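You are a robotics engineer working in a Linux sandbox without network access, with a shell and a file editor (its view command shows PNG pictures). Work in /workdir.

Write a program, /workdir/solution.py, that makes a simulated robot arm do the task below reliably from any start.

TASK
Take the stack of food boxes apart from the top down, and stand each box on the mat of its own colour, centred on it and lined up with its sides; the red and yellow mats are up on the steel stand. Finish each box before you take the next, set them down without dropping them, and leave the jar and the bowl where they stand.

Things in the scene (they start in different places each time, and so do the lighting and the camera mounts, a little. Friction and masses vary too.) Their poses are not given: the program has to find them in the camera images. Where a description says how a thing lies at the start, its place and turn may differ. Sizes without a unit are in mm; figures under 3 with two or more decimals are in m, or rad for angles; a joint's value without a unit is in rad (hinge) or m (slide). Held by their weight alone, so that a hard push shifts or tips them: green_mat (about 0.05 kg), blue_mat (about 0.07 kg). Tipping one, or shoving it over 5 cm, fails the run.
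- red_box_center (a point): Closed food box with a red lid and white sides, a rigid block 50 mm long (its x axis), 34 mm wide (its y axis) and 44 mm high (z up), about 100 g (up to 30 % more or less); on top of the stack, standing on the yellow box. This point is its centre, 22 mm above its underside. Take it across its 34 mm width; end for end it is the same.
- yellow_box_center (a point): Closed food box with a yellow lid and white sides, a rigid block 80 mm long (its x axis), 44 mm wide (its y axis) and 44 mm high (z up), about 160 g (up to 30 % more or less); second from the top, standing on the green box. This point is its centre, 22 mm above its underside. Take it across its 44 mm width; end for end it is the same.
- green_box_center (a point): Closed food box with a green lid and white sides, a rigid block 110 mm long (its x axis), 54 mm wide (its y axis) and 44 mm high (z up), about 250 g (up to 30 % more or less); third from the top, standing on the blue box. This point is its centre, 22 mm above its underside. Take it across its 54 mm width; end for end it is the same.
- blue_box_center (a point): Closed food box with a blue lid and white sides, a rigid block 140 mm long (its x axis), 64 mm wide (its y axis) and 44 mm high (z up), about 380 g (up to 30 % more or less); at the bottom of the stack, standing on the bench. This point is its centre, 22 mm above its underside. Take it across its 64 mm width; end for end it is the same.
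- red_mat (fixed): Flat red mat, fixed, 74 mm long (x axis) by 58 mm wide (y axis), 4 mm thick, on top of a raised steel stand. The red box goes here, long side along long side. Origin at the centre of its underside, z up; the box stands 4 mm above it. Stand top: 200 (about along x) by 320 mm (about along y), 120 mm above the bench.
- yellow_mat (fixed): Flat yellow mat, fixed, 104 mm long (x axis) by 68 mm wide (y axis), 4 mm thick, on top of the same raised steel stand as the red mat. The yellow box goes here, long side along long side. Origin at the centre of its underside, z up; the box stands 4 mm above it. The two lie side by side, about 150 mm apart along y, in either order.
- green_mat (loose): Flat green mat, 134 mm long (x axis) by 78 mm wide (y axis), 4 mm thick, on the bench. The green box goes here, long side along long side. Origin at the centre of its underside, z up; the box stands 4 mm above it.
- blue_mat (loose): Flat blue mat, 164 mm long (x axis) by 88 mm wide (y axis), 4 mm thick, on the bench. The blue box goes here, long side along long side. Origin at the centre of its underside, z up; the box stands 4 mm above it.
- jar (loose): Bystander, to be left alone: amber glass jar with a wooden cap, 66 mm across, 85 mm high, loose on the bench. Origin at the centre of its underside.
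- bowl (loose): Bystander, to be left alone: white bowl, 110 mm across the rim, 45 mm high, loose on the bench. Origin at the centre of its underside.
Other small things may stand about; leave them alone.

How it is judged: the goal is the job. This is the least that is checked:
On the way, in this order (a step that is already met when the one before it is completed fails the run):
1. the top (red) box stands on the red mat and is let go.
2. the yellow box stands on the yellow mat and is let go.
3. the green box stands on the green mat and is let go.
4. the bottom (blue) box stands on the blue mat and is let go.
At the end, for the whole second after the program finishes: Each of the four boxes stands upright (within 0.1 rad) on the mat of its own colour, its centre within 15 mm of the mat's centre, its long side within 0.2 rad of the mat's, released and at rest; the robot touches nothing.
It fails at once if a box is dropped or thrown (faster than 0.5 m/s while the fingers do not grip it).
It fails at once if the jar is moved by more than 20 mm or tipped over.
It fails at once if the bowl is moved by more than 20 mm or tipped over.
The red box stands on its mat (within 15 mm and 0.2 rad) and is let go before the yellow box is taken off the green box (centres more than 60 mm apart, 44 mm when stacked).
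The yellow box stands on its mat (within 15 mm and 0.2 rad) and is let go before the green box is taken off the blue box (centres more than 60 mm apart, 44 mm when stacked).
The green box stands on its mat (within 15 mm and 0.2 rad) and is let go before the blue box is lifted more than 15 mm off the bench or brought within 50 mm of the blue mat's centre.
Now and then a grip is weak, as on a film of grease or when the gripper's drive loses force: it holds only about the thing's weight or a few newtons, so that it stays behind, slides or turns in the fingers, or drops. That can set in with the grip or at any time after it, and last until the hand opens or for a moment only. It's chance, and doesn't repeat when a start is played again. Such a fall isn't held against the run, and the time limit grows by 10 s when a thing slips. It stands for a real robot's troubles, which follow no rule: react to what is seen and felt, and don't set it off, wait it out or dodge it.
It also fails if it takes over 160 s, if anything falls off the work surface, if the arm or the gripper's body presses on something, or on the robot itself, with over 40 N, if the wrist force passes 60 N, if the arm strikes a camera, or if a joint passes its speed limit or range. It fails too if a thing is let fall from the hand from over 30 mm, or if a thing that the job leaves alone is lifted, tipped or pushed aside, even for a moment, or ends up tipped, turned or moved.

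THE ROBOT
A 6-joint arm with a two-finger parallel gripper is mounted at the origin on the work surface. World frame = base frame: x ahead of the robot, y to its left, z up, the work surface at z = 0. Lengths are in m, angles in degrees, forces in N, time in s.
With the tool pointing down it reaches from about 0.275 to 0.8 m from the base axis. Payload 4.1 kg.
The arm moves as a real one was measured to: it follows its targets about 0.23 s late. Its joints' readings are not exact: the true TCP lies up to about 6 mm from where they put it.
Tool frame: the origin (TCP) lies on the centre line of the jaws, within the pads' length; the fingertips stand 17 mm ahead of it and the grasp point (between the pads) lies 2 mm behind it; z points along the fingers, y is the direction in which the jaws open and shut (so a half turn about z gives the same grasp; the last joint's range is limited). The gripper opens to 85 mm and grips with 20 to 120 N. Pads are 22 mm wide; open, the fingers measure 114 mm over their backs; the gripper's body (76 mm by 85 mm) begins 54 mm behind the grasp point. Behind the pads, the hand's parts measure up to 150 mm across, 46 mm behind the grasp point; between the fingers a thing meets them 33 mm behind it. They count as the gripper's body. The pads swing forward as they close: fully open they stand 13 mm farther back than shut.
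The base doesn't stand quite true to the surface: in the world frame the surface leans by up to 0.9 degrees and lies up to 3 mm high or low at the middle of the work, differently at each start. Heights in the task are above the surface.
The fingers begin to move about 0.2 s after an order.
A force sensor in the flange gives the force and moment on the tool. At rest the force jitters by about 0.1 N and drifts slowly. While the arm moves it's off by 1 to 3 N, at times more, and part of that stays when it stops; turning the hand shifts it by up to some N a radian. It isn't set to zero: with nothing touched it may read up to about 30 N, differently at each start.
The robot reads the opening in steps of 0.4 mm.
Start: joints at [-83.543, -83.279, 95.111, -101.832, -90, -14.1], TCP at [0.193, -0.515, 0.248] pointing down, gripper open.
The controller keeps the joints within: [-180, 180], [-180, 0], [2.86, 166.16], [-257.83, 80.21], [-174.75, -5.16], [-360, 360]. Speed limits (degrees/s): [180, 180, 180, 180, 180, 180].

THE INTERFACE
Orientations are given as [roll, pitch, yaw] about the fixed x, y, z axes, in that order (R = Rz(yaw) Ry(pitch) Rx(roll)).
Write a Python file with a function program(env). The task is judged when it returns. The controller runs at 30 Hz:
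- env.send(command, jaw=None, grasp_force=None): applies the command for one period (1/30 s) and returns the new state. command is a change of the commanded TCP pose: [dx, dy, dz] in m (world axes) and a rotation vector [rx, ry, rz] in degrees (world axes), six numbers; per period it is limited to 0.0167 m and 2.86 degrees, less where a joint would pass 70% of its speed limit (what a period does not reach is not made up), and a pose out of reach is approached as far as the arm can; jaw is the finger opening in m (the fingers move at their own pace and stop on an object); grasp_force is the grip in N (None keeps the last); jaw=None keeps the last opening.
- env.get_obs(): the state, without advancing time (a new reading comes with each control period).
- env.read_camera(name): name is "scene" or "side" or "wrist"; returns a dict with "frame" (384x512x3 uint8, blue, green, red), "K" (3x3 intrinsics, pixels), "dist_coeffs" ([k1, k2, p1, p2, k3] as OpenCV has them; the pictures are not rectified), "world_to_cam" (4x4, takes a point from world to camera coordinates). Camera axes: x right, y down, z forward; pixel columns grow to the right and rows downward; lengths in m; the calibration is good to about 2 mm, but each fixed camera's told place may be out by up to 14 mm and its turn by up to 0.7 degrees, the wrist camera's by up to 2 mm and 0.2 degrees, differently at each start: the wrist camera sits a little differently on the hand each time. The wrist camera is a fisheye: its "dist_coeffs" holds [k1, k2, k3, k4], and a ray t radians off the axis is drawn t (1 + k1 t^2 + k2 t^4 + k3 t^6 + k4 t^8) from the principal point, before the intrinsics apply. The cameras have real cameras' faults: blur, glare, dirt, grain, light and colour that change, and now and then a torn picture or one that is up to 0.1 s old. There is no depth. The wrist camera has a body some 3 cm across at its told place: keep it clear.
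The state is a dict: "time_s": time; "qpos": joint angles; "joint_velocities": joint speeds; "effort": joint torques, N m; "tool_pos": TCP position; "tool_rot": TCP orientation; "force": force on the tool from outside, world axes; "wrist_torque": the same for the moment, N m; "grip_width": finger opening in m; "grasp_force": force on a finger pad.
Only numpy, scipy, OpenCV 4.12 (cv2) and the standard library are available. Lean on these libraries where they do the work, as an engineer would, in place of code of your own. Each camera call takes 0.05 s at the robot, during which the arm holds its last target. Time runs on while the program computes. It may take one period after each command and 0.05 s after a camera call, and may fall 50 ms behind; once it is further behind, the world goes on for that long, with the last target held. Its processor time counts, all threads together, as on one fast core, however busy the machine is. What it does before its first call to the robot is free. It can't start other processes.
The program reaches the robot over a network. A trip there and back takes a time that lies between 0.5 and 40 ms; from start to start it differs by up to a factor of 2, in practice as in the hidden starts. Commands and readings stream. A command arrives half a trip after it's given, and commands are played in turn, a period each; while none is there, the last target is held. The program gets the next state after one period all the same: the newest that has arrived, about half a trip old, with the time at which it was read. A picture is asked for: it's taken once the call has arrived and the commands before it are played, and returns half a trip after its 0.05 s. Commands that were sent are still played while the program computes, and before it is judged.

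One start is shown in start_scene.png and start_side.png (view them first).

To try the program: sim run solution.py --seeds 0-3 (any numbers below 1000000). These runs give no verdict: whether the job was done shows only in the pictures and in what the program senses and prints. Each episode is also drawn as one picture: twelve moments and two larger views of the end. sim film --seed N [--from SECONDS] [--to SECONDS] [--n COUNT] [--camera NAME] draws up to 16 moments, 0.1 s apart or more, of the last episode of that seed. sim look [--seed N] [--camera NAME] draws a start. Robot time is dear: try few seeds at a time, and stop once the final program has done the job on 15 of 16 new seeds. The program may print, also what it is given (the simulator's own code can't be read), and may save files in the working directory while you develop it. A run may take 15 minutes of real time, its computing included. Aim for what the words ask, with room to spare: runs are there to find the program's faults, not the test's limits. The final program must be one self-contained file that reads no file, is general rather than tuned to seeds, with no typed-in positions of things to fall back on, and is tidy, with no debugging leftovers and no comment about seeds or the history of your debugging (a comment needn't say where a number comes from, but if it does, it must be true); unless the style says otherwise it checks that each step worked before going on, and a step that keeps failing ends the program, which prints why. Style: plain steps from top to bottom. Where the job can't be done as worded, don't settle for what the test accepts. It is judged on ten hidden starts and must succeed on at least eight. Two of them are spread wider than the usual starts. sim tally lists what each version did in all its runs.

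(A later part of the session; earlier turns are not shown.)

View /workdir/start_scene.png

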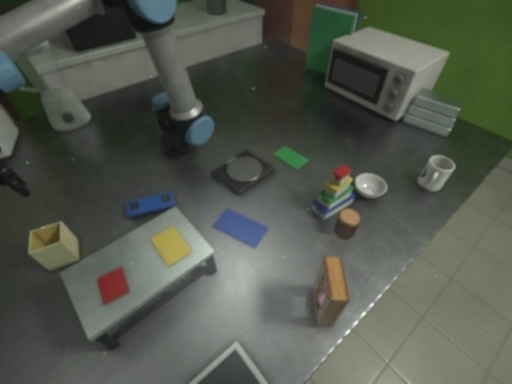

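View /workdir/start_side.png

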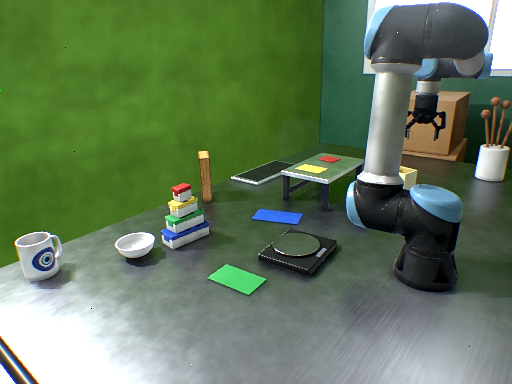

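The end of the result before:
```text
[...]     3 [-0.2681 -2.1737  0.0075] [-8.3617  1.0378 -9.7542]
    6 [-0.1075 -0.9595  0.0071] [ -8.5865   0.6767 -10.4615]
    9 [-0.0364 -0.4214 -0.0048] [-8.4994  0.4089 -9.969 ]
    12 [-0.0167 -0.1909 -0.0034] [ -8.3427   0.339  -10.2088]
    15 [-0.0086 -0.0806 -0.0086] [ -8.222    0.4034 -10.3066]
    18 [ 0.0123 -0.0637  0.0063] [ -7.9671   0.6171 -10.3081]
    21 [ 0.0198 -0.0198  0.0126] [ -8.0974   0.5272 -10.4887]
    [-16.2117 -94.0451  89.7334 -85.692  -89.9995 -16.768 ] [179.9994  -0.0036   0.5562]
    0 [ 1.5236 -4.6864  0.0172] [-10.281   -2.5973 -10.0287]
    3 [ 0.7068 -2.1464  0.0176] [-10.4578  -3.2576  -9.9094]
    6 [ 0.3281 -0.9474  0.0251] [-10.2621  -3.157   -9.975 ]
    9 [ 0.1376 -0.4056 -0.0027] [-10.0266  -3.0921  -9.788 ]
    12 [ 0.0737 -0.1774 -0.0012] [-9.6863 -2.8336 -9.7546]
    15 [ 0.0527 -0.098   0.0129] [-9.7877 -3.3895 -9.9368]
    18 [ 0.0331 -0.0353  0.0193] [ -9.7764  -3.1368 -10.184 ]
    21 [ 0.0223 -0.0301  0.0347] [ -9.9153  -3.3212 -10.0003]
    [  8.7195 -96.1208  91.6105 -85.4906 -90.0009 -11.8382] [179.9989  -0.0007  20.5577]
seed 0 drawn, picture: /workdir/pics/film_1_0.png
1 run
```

```bash
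cd /workdir; python3 -c "
import cv2,numpy as np,pickle
d=pickle.load(open('data/p0.pk','rb'))
I=[c['frame'] for n,c,o in d if n=='wrist'][1:]
cv2.imwrite('pics/a.png',cv2.resize(np.vstack([np.hstack(I[:2]),np.hstack(I[2:])]),None,fx=1.6,fy=1.6,interpolation=cv2.INTER_CUBIC))
"
```

View /workdir/pics/a.png

View /workdir/pics/film_1_0.png

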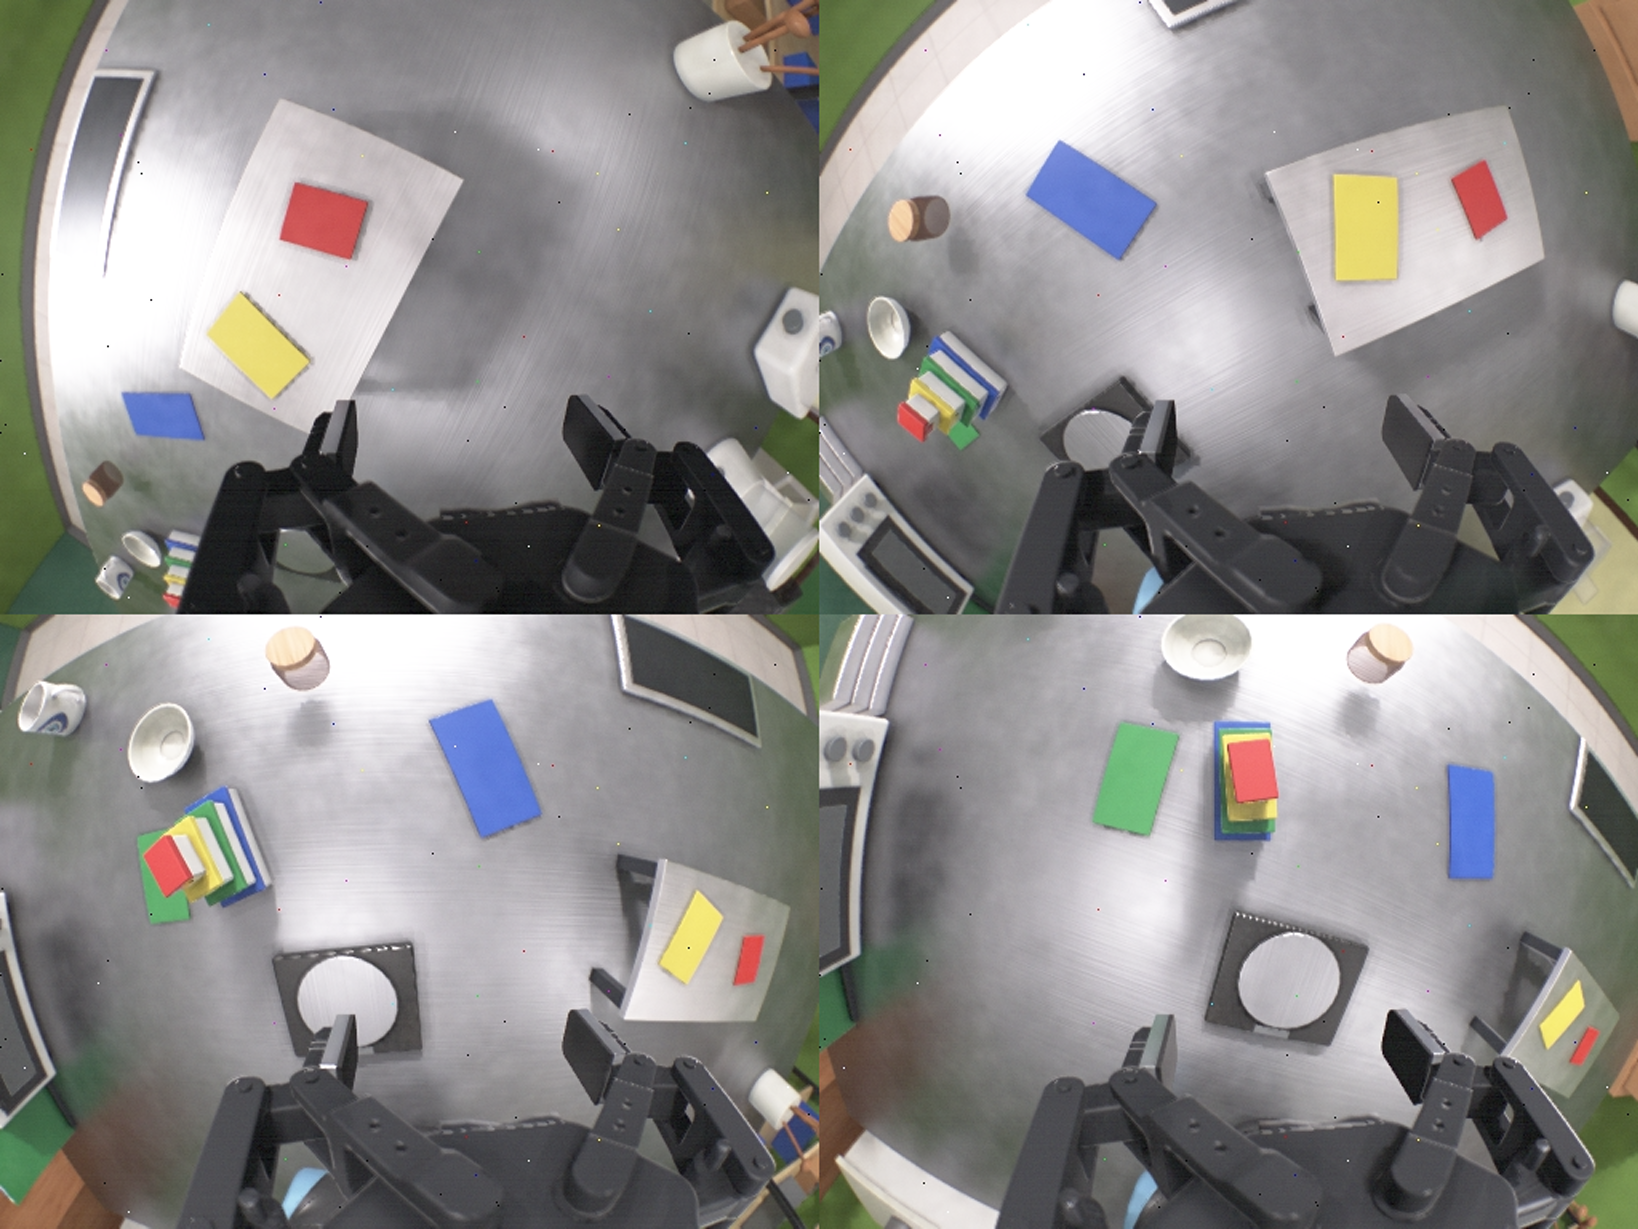

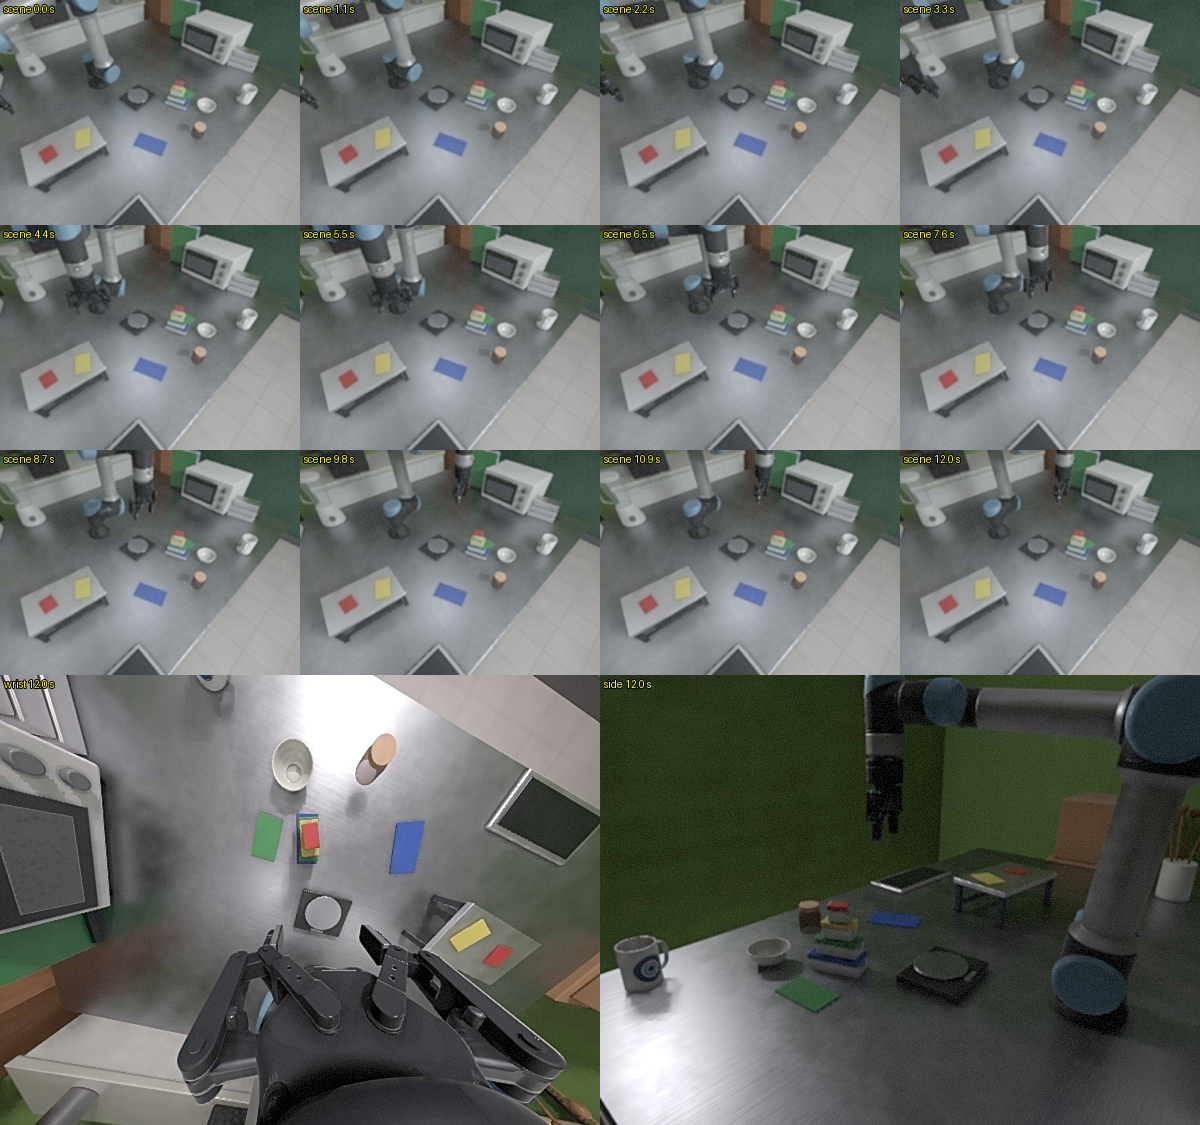

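```bash
cd /workdir; cat > t1.py <<'E'
import cv2,numpy as np,pickle
d=pickle.load(open('data/p0.pk','rb'))
W=[c for n,c,o in d if n=='wrist']
a=W[3]['frame'][90:210,70:190]; b=cv2.imread('start_side.png')[160:280,130:250]
cv2.imwrite('pics/a.png',cv2.resize(np.hstack([a,b]),None,fx=6,fy=6,interpolation=cv2.INTER_CUBIC))
c=d[0][1]
X,Y=np.meshgrid(np.arange(0,1,.002),np.arange(.7,-.8,-.002))
P=np.stack([X,Y,0*X],-1)@c['world_to_cam'][:3,:3].T+c['world_to_cam'][:3,3]
uv=(P/P[...,2:])@c['K'].T
im=cv2.remap(c['frame'],uv[...,0].astype('f4'),uv[...,1].astype('f4'),1)
im[::50]=255;im[:,::50]=255
cv2.imwrite('pics/b.png',im)
E
python3 t1.py
```

View /workdir/pics/a.png

View /workdir/pics/b.png

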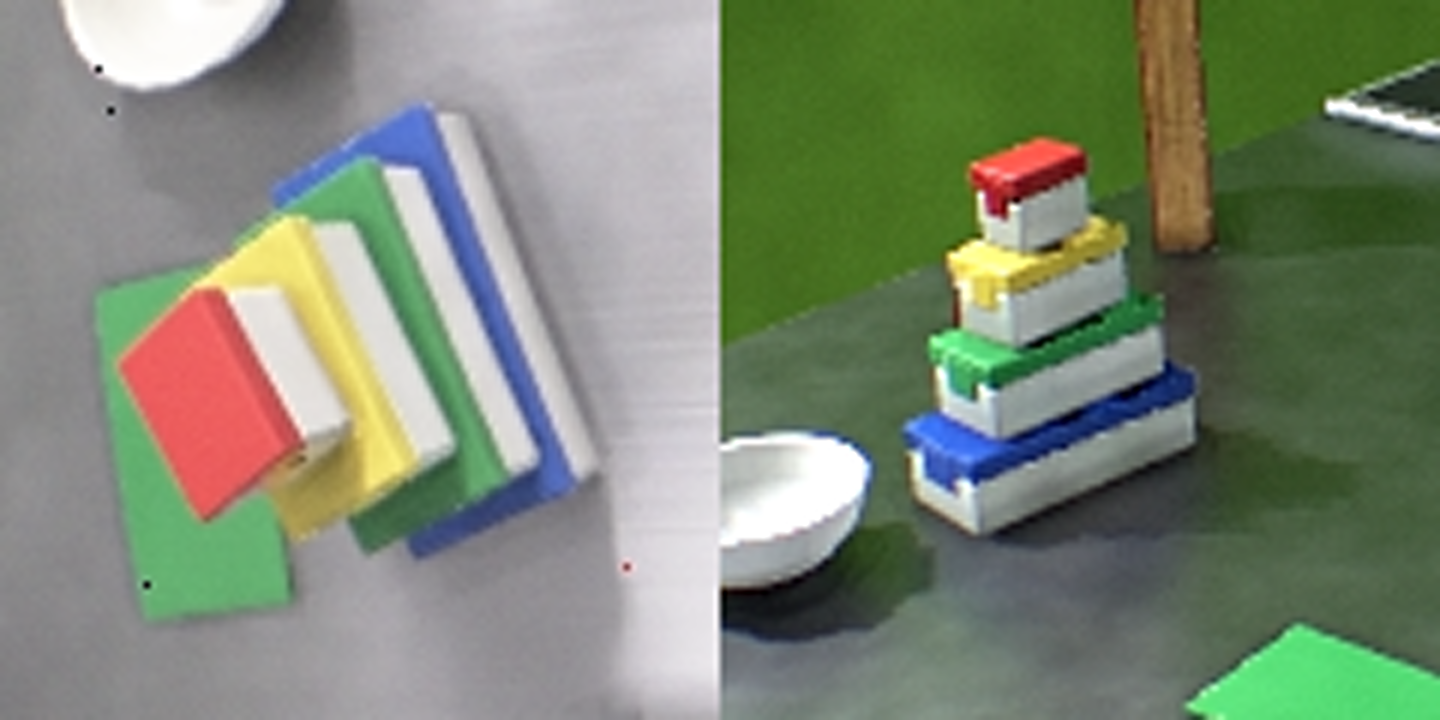

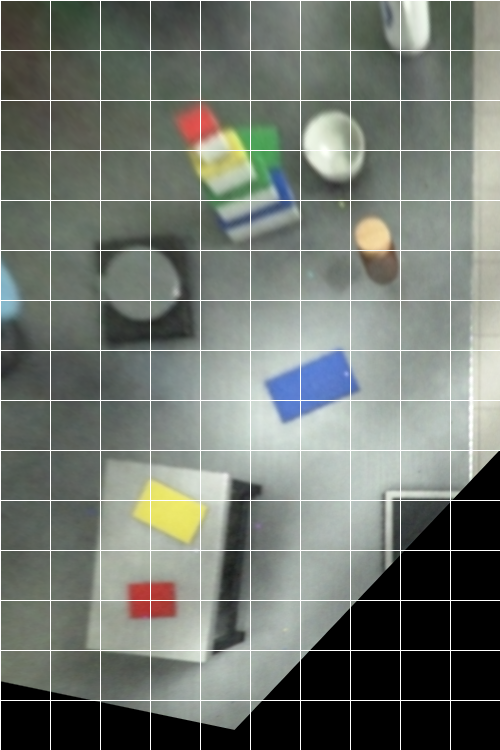

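```bash
cd /workdir; cat > solution.py <<'E'
"""Take a stack of four food boxes apart and stand each on the mat of its colour."""
from collections import namedtuple

import cv2
import numpy as np
from scipy.optimize import least_squares
from scipy.spatial.transform import Rotation

# ---------------------------------------------------------------- the things (m)
ORDER = ("red", "yellow", "green", "blue")
BOX_SIZE = {"red": (0.050, 0.034), "yellow": (0.080, 0.044),
            "green": (0.110, 0.054), "blue": (0.140, 0.064)}
MAT_SIZE = {"red": (0.074, 0.058), "yellow": (0.104, 0.068),
            "green": (0.134, 0.078), "blue": (0.164, 0.088)}
BOX_HEIGHT = 0.044
LID_DEPTH = 0.011
MAT_THICKNESS = 0.004
STAND_HEIGHT = 0.120
MAT_LEVEL = {"red": STAND_HEIGHT, "yellow": STAND_HEIGHT, "green": 0.0, "blue": 0.0}

RATE = 30
UP = np.array([0.0, 0.0, 1.0])
FLIP = Rotation.from_euler("x", 180, degrees=True)
GRIP_DEPTH = 0.019
GRIP_FORCE = 45.0

Slab = namedtuple("Slab", "colour length width depth")


def lid_of(colour):
    return Slab(colour, *BOX_SIZE[colour], LID_DEPTH)


def mat_of(colour):
    return Slab(colour, *MAT_SIZE[colour], MAT_THICKNESS)


class Failure(Exception):
    pass


class Pose:
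    def __init__(self, pos, rot=Rotation.identity()):
        self.pos, self.rot = np.array(pos, float), rot

    def __mul__(self, other):
        return Pose(self.apply(other.pos), self.rot * other.rot)

    def apply(self, points):
        return self.rot.apply(points) + self.pos

    def inv(self):
        return Pose(-self.rot.inv().apply(self.pos), self.rot.inv())

    def at_height(self, z):
        return Pose([*self.pos[:2], z], self.rot)

    @property
    def yaw(self):
        x = self.rot.apply([1, 0, 0])
        return np.degrees(np.arctan2(x[1], x[0]))

    def __repr__(self):
        return "(%.1f, %.1f, %.1f) mm, (%.1f, %.1f, %.1f) deg" % (*self.pos * 1000, *self.rot.as_euler("xyz", degrees=True))


def turn(yaw):
    return Rotation.from_euler("z", yaw, degrees=True)


def fold(angle):
    return (angle + 90) % 180 - 90


class View:
    def __init__(self, shots):
        frames = np.sort([shot["frame"] for shot in shots], axis=0)
        self.image = cv2.medianBlur(frames[len(frames) // 2], 3).astype(np.float32)
        self.K = np.array(shots[-1]["K"], float)
        self.dist = np.array(shots[-1]["dist_coeffs"], float)
        matrix = np.array(shots[-1]["world_to_cam"])
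        self.from_world = Pose(matrix[:3, 3], Rotation.from_matrix(matrix[:3, :3]))
        self.eye = self.from_world.inv().pos

    def project(self, points):
        local = self.from_world.apply(points)
        local[:, 2] = np.maximum(local[:, 2], 1e-3)
        return cv2.fisheye.projectPoints(local[None], np.zeros(3), np.zeros(3), self.K, self.dist)[0][0]

    def tint(self, colour):
        b, g, r = cv2.split(self.image)
        return {"red": lambda: r - np.maximum(g, b), "yellow": lambda: np.minimum(r, g) - b - np.abs(r - g) / 2,
                "green": lambda: g - np.maximum(r, b), "blue": lambda: b - np.maximum(r, g)}[colour]()

    def mask(self, colour):
        strength = self.tint(colour) / (self.image.max(axis=2) + 15)
        return np.clip((strength - 0.10) / 0.12, 0, 1)


def sample(image, pixels):
    pixels = pixels.astype(np.float32)
    return cv2.remap(image, pixels[..., 0], pixels[..., 1], cv2.INTER_LINEAR)


def search(views, slab, height, centre, reach, cell):
    xs = centre[0] + np.arange(-reach[0], reach[0], cell)
    ys = centre[1] + np.arange(-reach[1], reach[1], cell)
    grid = np.stack(np.broadcast_arrays(xs[None], ys[:, None], height), axis=-1)
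    total, weight = np.zeros(grid.shape[:2], np.float32), np.full(grid.shape[:2], 1e-3, np.float32)
    for view in views:
        pixels = view.project(grid.reshape(-1, 3)).reshape(*grid.shape[:2], 2)
        clear = np.ones(view.image.shape[:2], np.float32)
        clear[285:] = 0
        rays = grid - view.eye
        w = sample(clear, pixels) * (rays[..., 2] ** 2 / (rays ** 2).sum(-1)) ** 2
        total += w * sample(view.mask(slab.colour), pixels)
        weight += w
    plan = total / weight
    rim = 0.010
    half = int((np.hypot(slab.length, slab.width) / 2 + 1.5 * rim) / cell)
    u, v = np.meshgrid(*[np.arange(-half, half + 1) * cell] * 2)
    best = (-1, None)
    for yaw in range(0, 180, 6):
        c, s = np.cos(np.radians(yaw)), np.sin(np.radians(yaw))
        out = np.maximum(abs(c * u + s * v) - slab.length / 2, abs(c * v - s * u) - slab.width / 2)
        inside = np.clip(0.5 - out / cell, 0, 1)
        around = np.clip(0.5 - (out - rim) / cell, 0, 1) - inside
        kernel = inside / inside.sum() - around / around.sum()
        _, score, _, (i, j) = cv2.minMaxLoc(cv2.filter2D(plan, -1, kernel, borderType=cv2.BORDER_REPLICATE))
        if score > best[0]:
            best = (score, Pose(grid[j, i], turn(yaw)))
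    return best


def outline(slab, eye):
    points, along = [], []
    half = np.array([slab.length, slab.width]) / 2
    for axis in (0, 1):
        for sign in (-1, 1):
            side_shows = sign * eye[axis] > half[axis]
            steps = np.linspace(-0.85, 0.85, 20 if axis else 14)
            if side_shows and axis == 0 and slab.depth > MAT_THICKNESS:
                steps = steps[abs(steps) > 0.5]
            edge = np.zeros((len(steps), 3))
            edge[:, axis] = sign * half[axis]
            edge[:, 1 - axis] = steps * half[1 - axis]
            edge[:, 2] = -slab.depth if side_shows else 0
            points.append(edge)
            along.append(np.tile(np.cross(UP, sign * np.eye(3)[axis]), (len(steps), 1)))
    return np.vstack(points), np.vstack(along)


def find_edges(view, tint, slab, pose, reach):
    points, along = outline(slab, pose.inv().apply(view.eye))
    pixels = view.project(pose.apply(points))
    tangent = view.project(pose.apply(points + 0.001 * along)) - pixels
    tangent /= np.linalg.norm(tangent, axis=1, keepdims=True)
    normal = tangent[:, ::-1] * [-1, 1]
    steps = np.arange(-reach - 1, reach + 1.1, 0.5)
    profile = sample(tint, pixels[:, None] + steps[:, None] * normal[:, None])
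    fall = profile[:, :-2] - profile[:, 2:]
    steps = steps[1:-1]
    peak = (fall * np.exp(-0.5 * (steps / reach) ** 2)).argmax(axis=1)
    top = fall[np.arange(len(peak)), peak]
    near = np.clip(fall - 0.4 * top[:, None], 0, None) * (abs(steps - steps[peak, None]) <= 2)
    shift = near @ steps / (near.sum(axis=1) + 1e-6)
    good = top > max(2.0, 0.35 * np.percentile(top, 75))
    return points[good], (pixels + shift[:, None] * normal)[good], normal[good], len(points)


def refine(views, slab, start, slack, reaches=(8, 4, 2.5)):
    tints = [cv2.GaussianBlur(view.tint(slab.colour), (0, 0), 0.8) for view in views]
    scale = np.array(slack) * [1, 1, 1, *[np.pi / 180] * 3]

    def pose_of(x):
        return start * Pose(x[:3] * scale[:3], Rotation.from_rotvec(x[3:] * scale[3:]))

    def misses(x):
        pose = pose_of(x)
        return np.concatenate([x] + [((view.project(pose.apply(points)) - pixels) * normal).sum(axis=1)
                                     for view, (points, pixels, normal, _) in zip(views, edges) if len(points)])

    x = np.zeros(6)
    for reach in reaches:
        edges = [find_edges(view, tint, slab, pose_of(x), reach) for view, tint in zip(views, tints)]
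        x = least_squares(misses, x, loss="cauchy", f_scale=reach / 4, max_nfev=8).x
    return pose_of(x), (abs(misses(x)[6:]) < 1.2).sum() / sum(edge[3] for edge in edges)


class Arm:
    def __init__(self, env):
        self.env = env
        self.state = env.get_obs()
        self.target = self.pose()
        self.camera = (self.target.inv() * View([env.read_camera("wrist")]).from_world.inv()).pos

    def pose(self):
        return Pose(self.state["tool_pos"], Rotation.from_euler("xyz", self.state["tool_rot"], degrees=True))

    def step(self, target, **grip):
        spin = (target.rot * self.target.rot.inv()).as_rotvec(degrees=True)
        self.state = self.env.send(np.r_[target.pos - self.target.pos, spin], **grip)
        self.target = target

    def wait(self, seconds, **grip):
        for _ in range(max(1, round(seconds * RATE))):
            self.step(self.target, **grip)

    def move(self, goal, speed=0.35, accel=0.9):
        start = self.target
        shift, spin = goal.pos - start.pos, (goal.rot * start.rot.inv()).as_rotvec()
        distance, angle = np.linalg.norm(shift), np.linalg.norm(spin)
        seconds = np.pi * max(distance / speed / 2, np.sqrt(distance / accel / 2), angle / 1.3 / 2, np.sqrt(angle / 10), 0.05)
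        for s in (1 - np.cos(np.linspace(0, np.pi, int(seconds * RATE) + 2)[1:])) / 2:
            self.step(Pose(start.pos + s * shift, Rotation.from_rotvec(s * spin) * start.rot))

    def look(self):
        self.wait(0.5)
        return View([self.env.read_camera("wrist") for _ in range(3)])

    def camera_at(self, point, yaw):
        rot = turn(yaw) * FLIP
        return Pose(point - rot.apply(self.camera), rot)

    def nearest_yaw(self, yaw):
        return self.target.yaw + fold(yaw - self.target.yaw)


UPRIGHT = (0.01, 0.01, 0.01, 0.2, 0.2, 10)
FREE = (0.01, 0.01, 0.01, 5, 5, 10)


def program(env):
    arm = Arm(env)
    arm.move(arm.target.at_height(0.36))
    views = []
    for bearing in (-35, 0, 35):
        arm.move(Pose(turn(bearing).apply([0.45, 0, 0.38]), turn(bearing) * FLIP))
        views.append(arm.look())
    mats = {}
    for colour in ORDER:
        score, mats[colour] = search(views, mat_of(colour), MAT_LEVEL[colour] + MAT_THICKNESS, (0.52, 0), (0.36, 0.72), 0.005)
        print(colour, score, mats[colour], arm.state["time_s"])
    score, box = search(views, lid_of("red"), 4 * BOX_HEIGHT, (0.52, 0), (0.36, 0.72), 0.004)
    print(score, box)
    for colour in ORDER:
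        lid, width = lid_of(colour), BOX_SIZE[colour][1]
        mat = mats[colour]
        arm.move(arm.camera_at(mat.at_height(0.37).pos, arm.nearest_yaw(mat.yaw)))
        v = arm.look()
        mat, q = refine([v], mat_of(colour), mat, UPRIGHT)
        print(colour, "mat", mat, q, arm.state["time_s"])
        yaw = arm.nearest_yaw(box.yaw)
        arm.move(arm.camera_at(box.at_height(0.37).pos + turn(yaw).apply([0, 0.12, 0]), yaw))
        v1 = arm.look()
        score, box = search([v1], lid, box.pos[2], box.pos, (0.12, 0.12), 0.002)
        box, q = refine([v1], lid, box, UPRIGHT)
        print(" box", score, box, q)
        box = Pose(box.pos, turn(arm.nearest_yaw(box.yaw)))
        arm.wait(0, jaw=min(0.085, width + 0.022))
        arm.move((box * Pose([0, 0, 0], FLIP)).at_height(arm.target.pos[2]))
        arm.move(box * Pose([0, 0, 0.045], FLIP))
        v2 = arm.look()
        print(" v2 ", *refine([v2], lid, box, UPRIGHT))
        box, q = refine([v1, v2], lid, box, UPRIGHT)
        print(" both", box, q)
        box = Pose(box.pos, turn(box.yaw))
        arm.move(box * Pose([0, 0, 0.04], FLIP))
        arm.move(box * Pose([0, 0, -GRIP_DEPTH], FLIP), 0.1)
        arm.wait(0.3)
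        arm.wait(1.0, jaw=0.0, grasp_force=GRIP_FORCE)
        print(" grip", arm.state["grip_width"], arm.state["grasp_force"])
        b, q = refine([arm.look()], lid, box, FREE)
        held = arm.pose().inv() * b
        print(" held", held, q)
        arm.move(arm.target.at_height(0.23), 0.2)
        b, q = refine([arm.look()], lid, arm.pose() * held, FREE)
        print(" held", arm.pose().inv() * b, q)
        goal = Pose(mat.pos + UP * (BOX_HEIGHT - GRIP_DEPTH), turn(arm.nearest_yaw(mat.yaw)) * FLIP)
        arm.move(goal.at_height(0.23), 0.28)
        arm.move(goal.at_height(goal.pos[2] + 0.012), 0.2)
        b, q = refine([arm.look()], lid, arm.pose() * held, FREE)
        print(" held", arm.pose().inv() * b, q)
        f0 = arm.state["force"][2]
        for i in range(100):
            arm.step(arm.target.at_height(arm.target.pos[2] - 0.008 / RATE))
            if arm.state["force"][2] - f0 > 5:
                break
        print(" touch", (arm.pose().pos[2] - goal.pos[2]) * 1000, (arm.target.pos[2] - goal.pos[2]) * 1000)
        arm.step(arm.target.at_height(arm.pose().pos[2]))
        for i in range(12):
            arm.wait(0)
            print(round(arm.state["force"][2] - f0, 1), end=" ")
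        arm.wait(0.8, jaw=min(0.085, width + 0.022))
        yaw = arm.target.yaw
        arm.move(arm.target.at_height(0.25))
        arm.move(arm.camera_at(mat.at_height(0.37).pos + turn(yaw).apply([0, 0.13, 0]), yaw))
        print("\n placed", *refine([arm.look()], lid, Pose(mat.pos + UP * BOX_HEIGHT, mat.rot), UPRIGHT))
        box = box.at_height(box.pos[2] - BOX_HEIGHT)
E
cat > rec.py <<'E'

_inner = program
def program(env):
    import pickle, os
    log = {'st': [], 'pics': []}
    class W:
        def get_obs(s): return env.get_obs()
        def send(s, c, **k):
            o = env.send(c, **k); log['st'].append(o); return o
        def read_camera(s, n):
            c = env.read_camera(n); log['pics'].append((n, c, log['st'][-1] if log['st'] else None)); return c
    try:
        _inner(W())
    finally:
        k = len(os.listdir('data'))
        pickle.dump(log, open(f'data/r{k}_{os.getpid()}.pk', 'wb')); print('saved', f'r{k}_{os.getpid()}')
E
cat > t2.py <<'E'
from solution import *
import pickle,time
d=pickle.load(open('data/p0.pk','rb'))
V=[View([c]) for n,c,o in d if n=='wrist'][2:]
for c in ORDER:
    t=time.time();s,p=search(V,mat_of(c),MAT_LEVEL[c]+.004,(0.52,0),(.36,.72),.005);print(c,s,p,time.time()-t)
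    for v in V:
        t=time.time();print('  ',*refine([v],mat_of(c),p,UPRIGHT),time.time()-t)
s,p=search(V,lid_of('red'),.176,(0.52,0),(.36,.72),.004);print(s,p)
for v in V: print('  ',*refine([v],lid_of('red'),p,UPRIGHT))
E
python3 t2.py
```

```text
red 0.7399163842201233 (420.0, -485.0, 124.0) mm, (0.0, 0.0, 0.0) deg 0.2699296474456787
   (418.7, -487.9, 120.7) mm, (0.0, 0.0, 2.7) deg 1.0 0.05611824989318848
   (420.0, -494.2, 120.5) mm, (0.0, -0.0, 3.1) deg 1.0 0.03887653350830078
   (424.0, -492.7, 121.9) mm, (0.0, -0.0, 2.7) deg 1.0 0.03765249252319336
yellow 0.8027887344360352 (450.0, -335.0, 124.0) mm, (0.0, 0.0, 156.0) deg 0.19736075401306152
   (450.0, -336.3, 124.6) mm, (-0.0, -0.0, 153.6) deg 1.0 0.03565168380737305
   (451.6, -337.9, 126.4) mm, (-2.1, -0.0, 153.3) deg 1.0 0.053670406341552734
   (453.7, -345.2, 122.0) mm, (-0.1, 0.0, 153.1) deg 1.0 0.04259943962097168
green 0.5818634629249573 (505.0, 380.0, 4.0) mm, (0.0, 0.0, 6.0) deg 0.22704458236694336
   (515.3, 295.1, 89.8) mm, (-0.0, -0.0, 6.8) deg 0.3088235294117647 0.06412053108215332
   (504.6, 375.2, 11.9) mm, (-0.0, -0.0, 4.6) deg 0.7352941176470589 0.034509897232055664
   (506.3, 374.9, 14.7) mm, (-0.0, -0.0, 4.3) deg 1.0 0.045661211013793945
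blue 0.7595962882041931 (640.0, -80.0, 4.0) mm, (0.0, 0.0, 24.0) deg 0.2117621898651123
   (637.1, -77.4, 8.2) mm, (0.0, 0.0, 24.4) deg 1.0 0.031220674514770508
   (638.7, -78.6, 9.5) mm, (0.0, -0.0, 24.3) deg 1.0 0.03160738945007324
   (641.4, -79.2, 9.9) mm, (2.5, -0.0, 24.0) deg 1.0 0.04034996032714844
0.7986220121383667 (536.0, 244.0, 176.0) mm, (0.0, 0.0, 30.0) deg
   (532.3, 260.5, 171.8) mm, (0.0, 0.0, 29.0) deg 0.9333333333333333
   (532.3, 250.9, 174.2) mm, (-0.0, 0.0, 29.8) deg 0.9666666666666667
   (536.3, 243.3, 174.4) mm, (-0.0, 0.0, 29.7) deg 1.0
```

```bash
cd /workdir; cat solution.py rec.py > dev.py; sim run dev.py --seeds 0-1
```

```text
seed 0: ran (98.37 s, 0.38 s of it while the program computed)
  peaks (forces smoothed over 0.04 s; joint_speed as a share of its limit): {'wrist_N': 9.61, 'joint_speed': 0.35}
  printed:
    red 0.7770807147026062 (420.0, -485.0, 124.0) mm, (0.0, 0.0, 0.0) deg 6.525
    yellow 0.8230860829353333 (450.0, -335.0, 124.0) mm, (0.0, 0.0, 156.0) deg 6.525
    green 0.6206895112991333 (505.0, 380.0, 4.0) mm, (0.0, 0.0, 6.0) deg 6.525
    blue 0.74983149766922 (640.0, -80.0, 4.0) mm, (0.0, 0.0, 24.0) deg 6.525
    0.7713218331336975 (536.0, 244.0, 176.0) mm, (0.0, 0.0, 30.0) deg
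    red mat (418.1, -481.7, 125.2) mm, (-0.0, -0.0, 2.8) deg 1.0 11.0583
     box 0.7691388726234436 (536.0, 241.1, 180.8) mm, (0.0, -0.0, 29.4) deg 1.0
     v2  (532.1, 240.5, 178.6) mm, (-0.0, 0.0, 29.3) deg 1.0
     both (534.7, 242.6, 183.8) mm, (-0.0, 0.0, 29.5) deg 0.953125
     grip 0.033575 45.71928083896637
     held (-3.0, 1.8, -16.1) mm, (-179.2, -0.3, 0.4) deg 0.7166666666666667
     held (-4.6, 3.1, -13.1) mm, (-179.3, -3.6, 1.0) deg 0.75
     held (-3.0, 1.4, -16.1) mm, (179.9, 0.1, -0.2) deg 0.7333333333333333
     touch 1.3687141078927711 -0.5333333333332468
    9.9 8.9 7.1 5.8 4.4 3.7 3.1 2.5 2.3 2.1 2.3 1.9 
     placed (418.8, -486.6, 164.5) mm, (0.0, 0.0, 2.8) deg 0.9117647058823529
    yellow mat (449.5, -334.2, 126.6) mm, (0.0, 0.0, 153.7) deg 1.0 33.3417
     box 0.8533664345741272 (536.3, 242.9, 139.6) mm, (0.0, -0.0, 24.7) deg 0.9852941176470589
     v2  (534.5, 242.7, 139.2) mm, (0.0, -0.0, 25.0) deg 1.0
     both (535.7, 243.4, 140.8) mm, (0.0, 0.0, 24.9) deg 0.9375
     grip 0.04345 48.01882088184357
     held (-2.6, 1.6, -12.9) mm, (173.6, 9.8, -3.3) deg 0.7666666666666667
     held (-2.6, 1.7, -12.9) mm, (172.6, 9.9, -3.8) deg 0.75
     held (-3.0, 1.7, -11.7) mm, (171.9, 9.0, -3.8) deg 0.7
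     touch 1.7196670550631288 8.326672684688674e-14
    11.4 11.2 9.4 8.4 7.3 6.2 5.5 5.1 4.6 4.1 4.0 3.8 
     placed (448.5, -336.2, 169.2) mm, (-0.1, 0.0, 153.9) deg 0.8823529411764706
    green mat (506.4, 376.2, 14.1) mm, (0.0, -0.0, 4.1) deg 1.0 56.2167
     box 0.9107271432876587 (538.9, 242.6, 93.2) mm, (0.0, 0.0, 21.9) deg 0.8676470588235294
     v2  (536.5, 243.3, 94.6) mm, (0.0, -0.0, 22.5) deg 0.9666666666666667
     both (538.3, 244.2, 95.7) mm, (0.1, 1.3, 22.1) deg 0.9609375
     grip 0.053325 50.14049291610718
     held (0.3, -2.5, -19.3) mm, (151.5, 2.6, -1.2) deg 0.48333333333333334
     held (-0.0, -2.6, -17.8) mm, (150.6, 2.1, -0.7) deg 0.5333333333333333
     held (-2.5, 1.1, -16.6) mm, (177.3, 0.4, -0.3) deg 0.4666666666666667
     touch -0.6020237797400574 -2.399999999999902
    11.2 9.9 7.9 6.3 4.8 3.9 3.3 3.3 3.0 2.8 2.7 2.4 
     placed (506.7, 375.7, 60.7) mm, (0.0, -0.0, 1.2) deg 0.6176470588235294
    blue mat (636.9, -79.3, 10.3) mm, (0.0, -0.0, 24.3) deg 1.0 76.7917
     box 0.8559666275978088 (543.1, 246.3, 48.8) mm, (0.0, -0.0, 20.5) deg 0.9852941176470589
     v2  (540.7, 247.2, 51.0) mm, (0.0, -0.0, 20.7) deg 0.9666666666666667
     both (542.0, 247.7, 51.9) mm, (0.1, 0.1, 20.7) deg 0.953125
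     grip 0.0632 53.852707743644714
     held (-1.4, 1.2, -19.5) mm, (-176.1, 2.0, -0.5) deg 0.5333333333333333
     held (-1.4, 1.1, -19.5) mm, (-177.2, 1.7, -0.4) deg 0.5166666666666667
     held (-1.8, 1.3, -19.9) mm, (-175.7, -0.4, 0.5) deg 0.5
     touch -0.27025734242813043 -1.866666666666579
    12.0 10.8 9.6 8.2 7.0 6.3 5.7 5.3 5.0 4.9 4.3 4.6 
     placed (638.4, -78.5, 59.1) mm, (0.0, -0.0, 24.0) deg 0.7647058823529411
    saved r2_3809
seed 1: ran (92.25 s, 0.33 s of it while the program computed)
  peaks (forces smoothed over 0.04 s; joint_speed as a share of its limit): {'wrist_N': 11.31, 'joint_speed': 0.53}
  printed:
    red 0.8324497938156128 (415.0, -425.0, 124.0) mm, (0.0, 0.0, 0.0) deg 6.525
    yellow 0.7723696827888489 (385.0, -265.0, 124.0) mm, (0.0, 0.0, 6.0) deg 6.525
    green 0.8475761413574219 (605.0, 290.0, 4.0) mm, (0.0, 0.0, 30.0) deg 6.525
    blue 0.6710333824157715 (510.0, 470.0, 4.0) mm, (0.0, 0.0, 36.0) deg 6.525
    0.7505199909210205 (504.0, -80.0, 176.0) mm, (0.0, 0.0, 132.0) deg
    red mat (414.3, -420.0, 129.1) mm, (-0.0, 0.0, 2.8) deg 1.0 10.6917
     box 0.7976590394973755 (505.1, -81.0, 178.1) mm, (0.0, 0.0, 133.5) deg 1.0
     v2  (503.0, -78.8, 175.1) mm, (0.0, 0.0, -46.9) deg 1.0
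     both (505.5, -80.3, 179.3) mm, (-0.0, 0.0, -46.5) deg 0.9453125
     grip 0.033575 45.264540910720825
     held (-3.5, -0.4, -15.4) mm, (179.3, -1.5, 0.2) deg 0.7666666666666667
     held (-3.7, -0.2, -15.0) mm, (178.7, -2.1, 0.3) deg 0.8
     held (-5.0, 0.5, -12.3) mm, (178.4, -2.4, 0.8) deg 0.7
     touch 0.7398578051031057 -1.066666666666577
    9.7 8.7 7.2 5.8 4.6 3.7 3.1 2.6 2.3 2.0 1.9 1.8 
     placed (413.4, -421.8, 168.1) mm, (0.0, -0.0, 4.7) deg 0.6470588235294118
    yellow mat (385.1, -262.9, 128.5) mm, (-0.0, 0.0, 8.1) deg 1.0 29.4083
     box 0.8210406303405762 (504.3, -83.4, 135.1) mm, (-0.0, -0.0, 133.2) deg 0.6764705882352942
     v2  (506.5, -79.2, 134.3) mm, (-0.0, -0.0, -46.7) deg 1.0
     both (507.5, -80.0, 135.6) mm, (0.0, 0.0, -46.8) deg 0.8125
     grip 0.04345 47.51745879650116
     held (-2.3, -0.8, -15.6) mm, (177.5, 3.6, -1.3) deg 0.5833333333333334
     held (-2.4, -0.1, -12.6) mm, (171.7, 10.4, -4.2) deg 0.7333333333333333
     held (-3.1, 0.4, -11.4) mm, (173.3, 8.5, -3.1) deg 0.6833333333333333
     touch 1.0224378394281808 -0.7999999999999119
    12.9 12.5 10.7 8.9 7.4 6.2 5.3 4.4 3.9 3.5 3.1 2.8 
     placed (384.2, -256.1, 178.4) mm, (0.0, 0.0, 10.5) deg 0.6323529411764706
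    green mat (605.6, 288.6, 6.9) mm, (-0.0, -0.0, 29.1) deg 1.0 49.025
     box 0.8973891735076904 (502.9, -84.0, 87.5) mm, (-0.0, -0.0, 130.0) deg 0.7058823529411765
     v2  (505.3, -80.7, 90.4) mm, (0.0, 0.0, -50.1) deg 1.0
     both (505.8, -81.2, 90.9) mm, (0.0, 0.1, -50.2) deg 0.84375
     grip 0.053325 48.87554347515106
     held (1.1, -3.1, -16.8) mm, (159.8, 1.0, -0.4) deg 0.5166666666666667
     held (0.9, -4.2, -18.3) mm, (153.1, 2.3, -0.8) deg 0.5833333333333334
     held (-2.5, -2.7, -15.2) mm, (160.3, -1.0, 0.4) deg 0.43333333333333335
     touch 0.18965336506531622 -1.599999999999921
    12.5 11.1 9.8 8.5 7.6 6.7 6.1 5.7 5.2 4.9 4.7 4.6 
     placed (605.0, 292.0, 69.1) mm, (0.0, -0.0, 29.6) deg 0.6176470588235294
    blue mat (509.0, 466.5, 8.0) mm, (0.0, 0.0, 36.3) deg 1.0 69.775
     box 0.8319697380065918 (504.6, -83.7, 45.1) mm, (-0.0, 0.0, 124.6) deg 1.0
     v2  (504.9, -81.9, 46.9) mm, (0.0, 0.0, -55.5) deg 1.0
     both (505.4, -82.5, 47.3) mm, (0.1, 0.1, -55.5) deg 0.9921875
     grip 0.0632 51.50071978569031
     held (-1.3, -1.2, -17.6) mm, (179.3, 0.9, -0.3) deg 0.5166666666666667
     held (-1.2, -1.2, -17.2) mm, (178.2, 1.2, -0.4) deg 0.5166666666666667
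     held (-2.1, -1.5, -16.5) mm, (177.6, 1.4, -0.5) deg 0.5166666666666667
     touch 0.8595312098778063 -0.7999999999999258
    11.1 10.0 8.7 7.6 6.5 5.9 5.1 4.8 4.4 4.1 3.9 3.8 
     placed (512.0, 463.5, 54.8) mm, (-0.1, 0.0, 36.5) deg 1.0
    saved r1_3810
seed 0 drawn, picture: /workdir/pics/film_3_0.png
seed 1 drawn, picture: /workdir/pics/film_3_1.png
2 run
```

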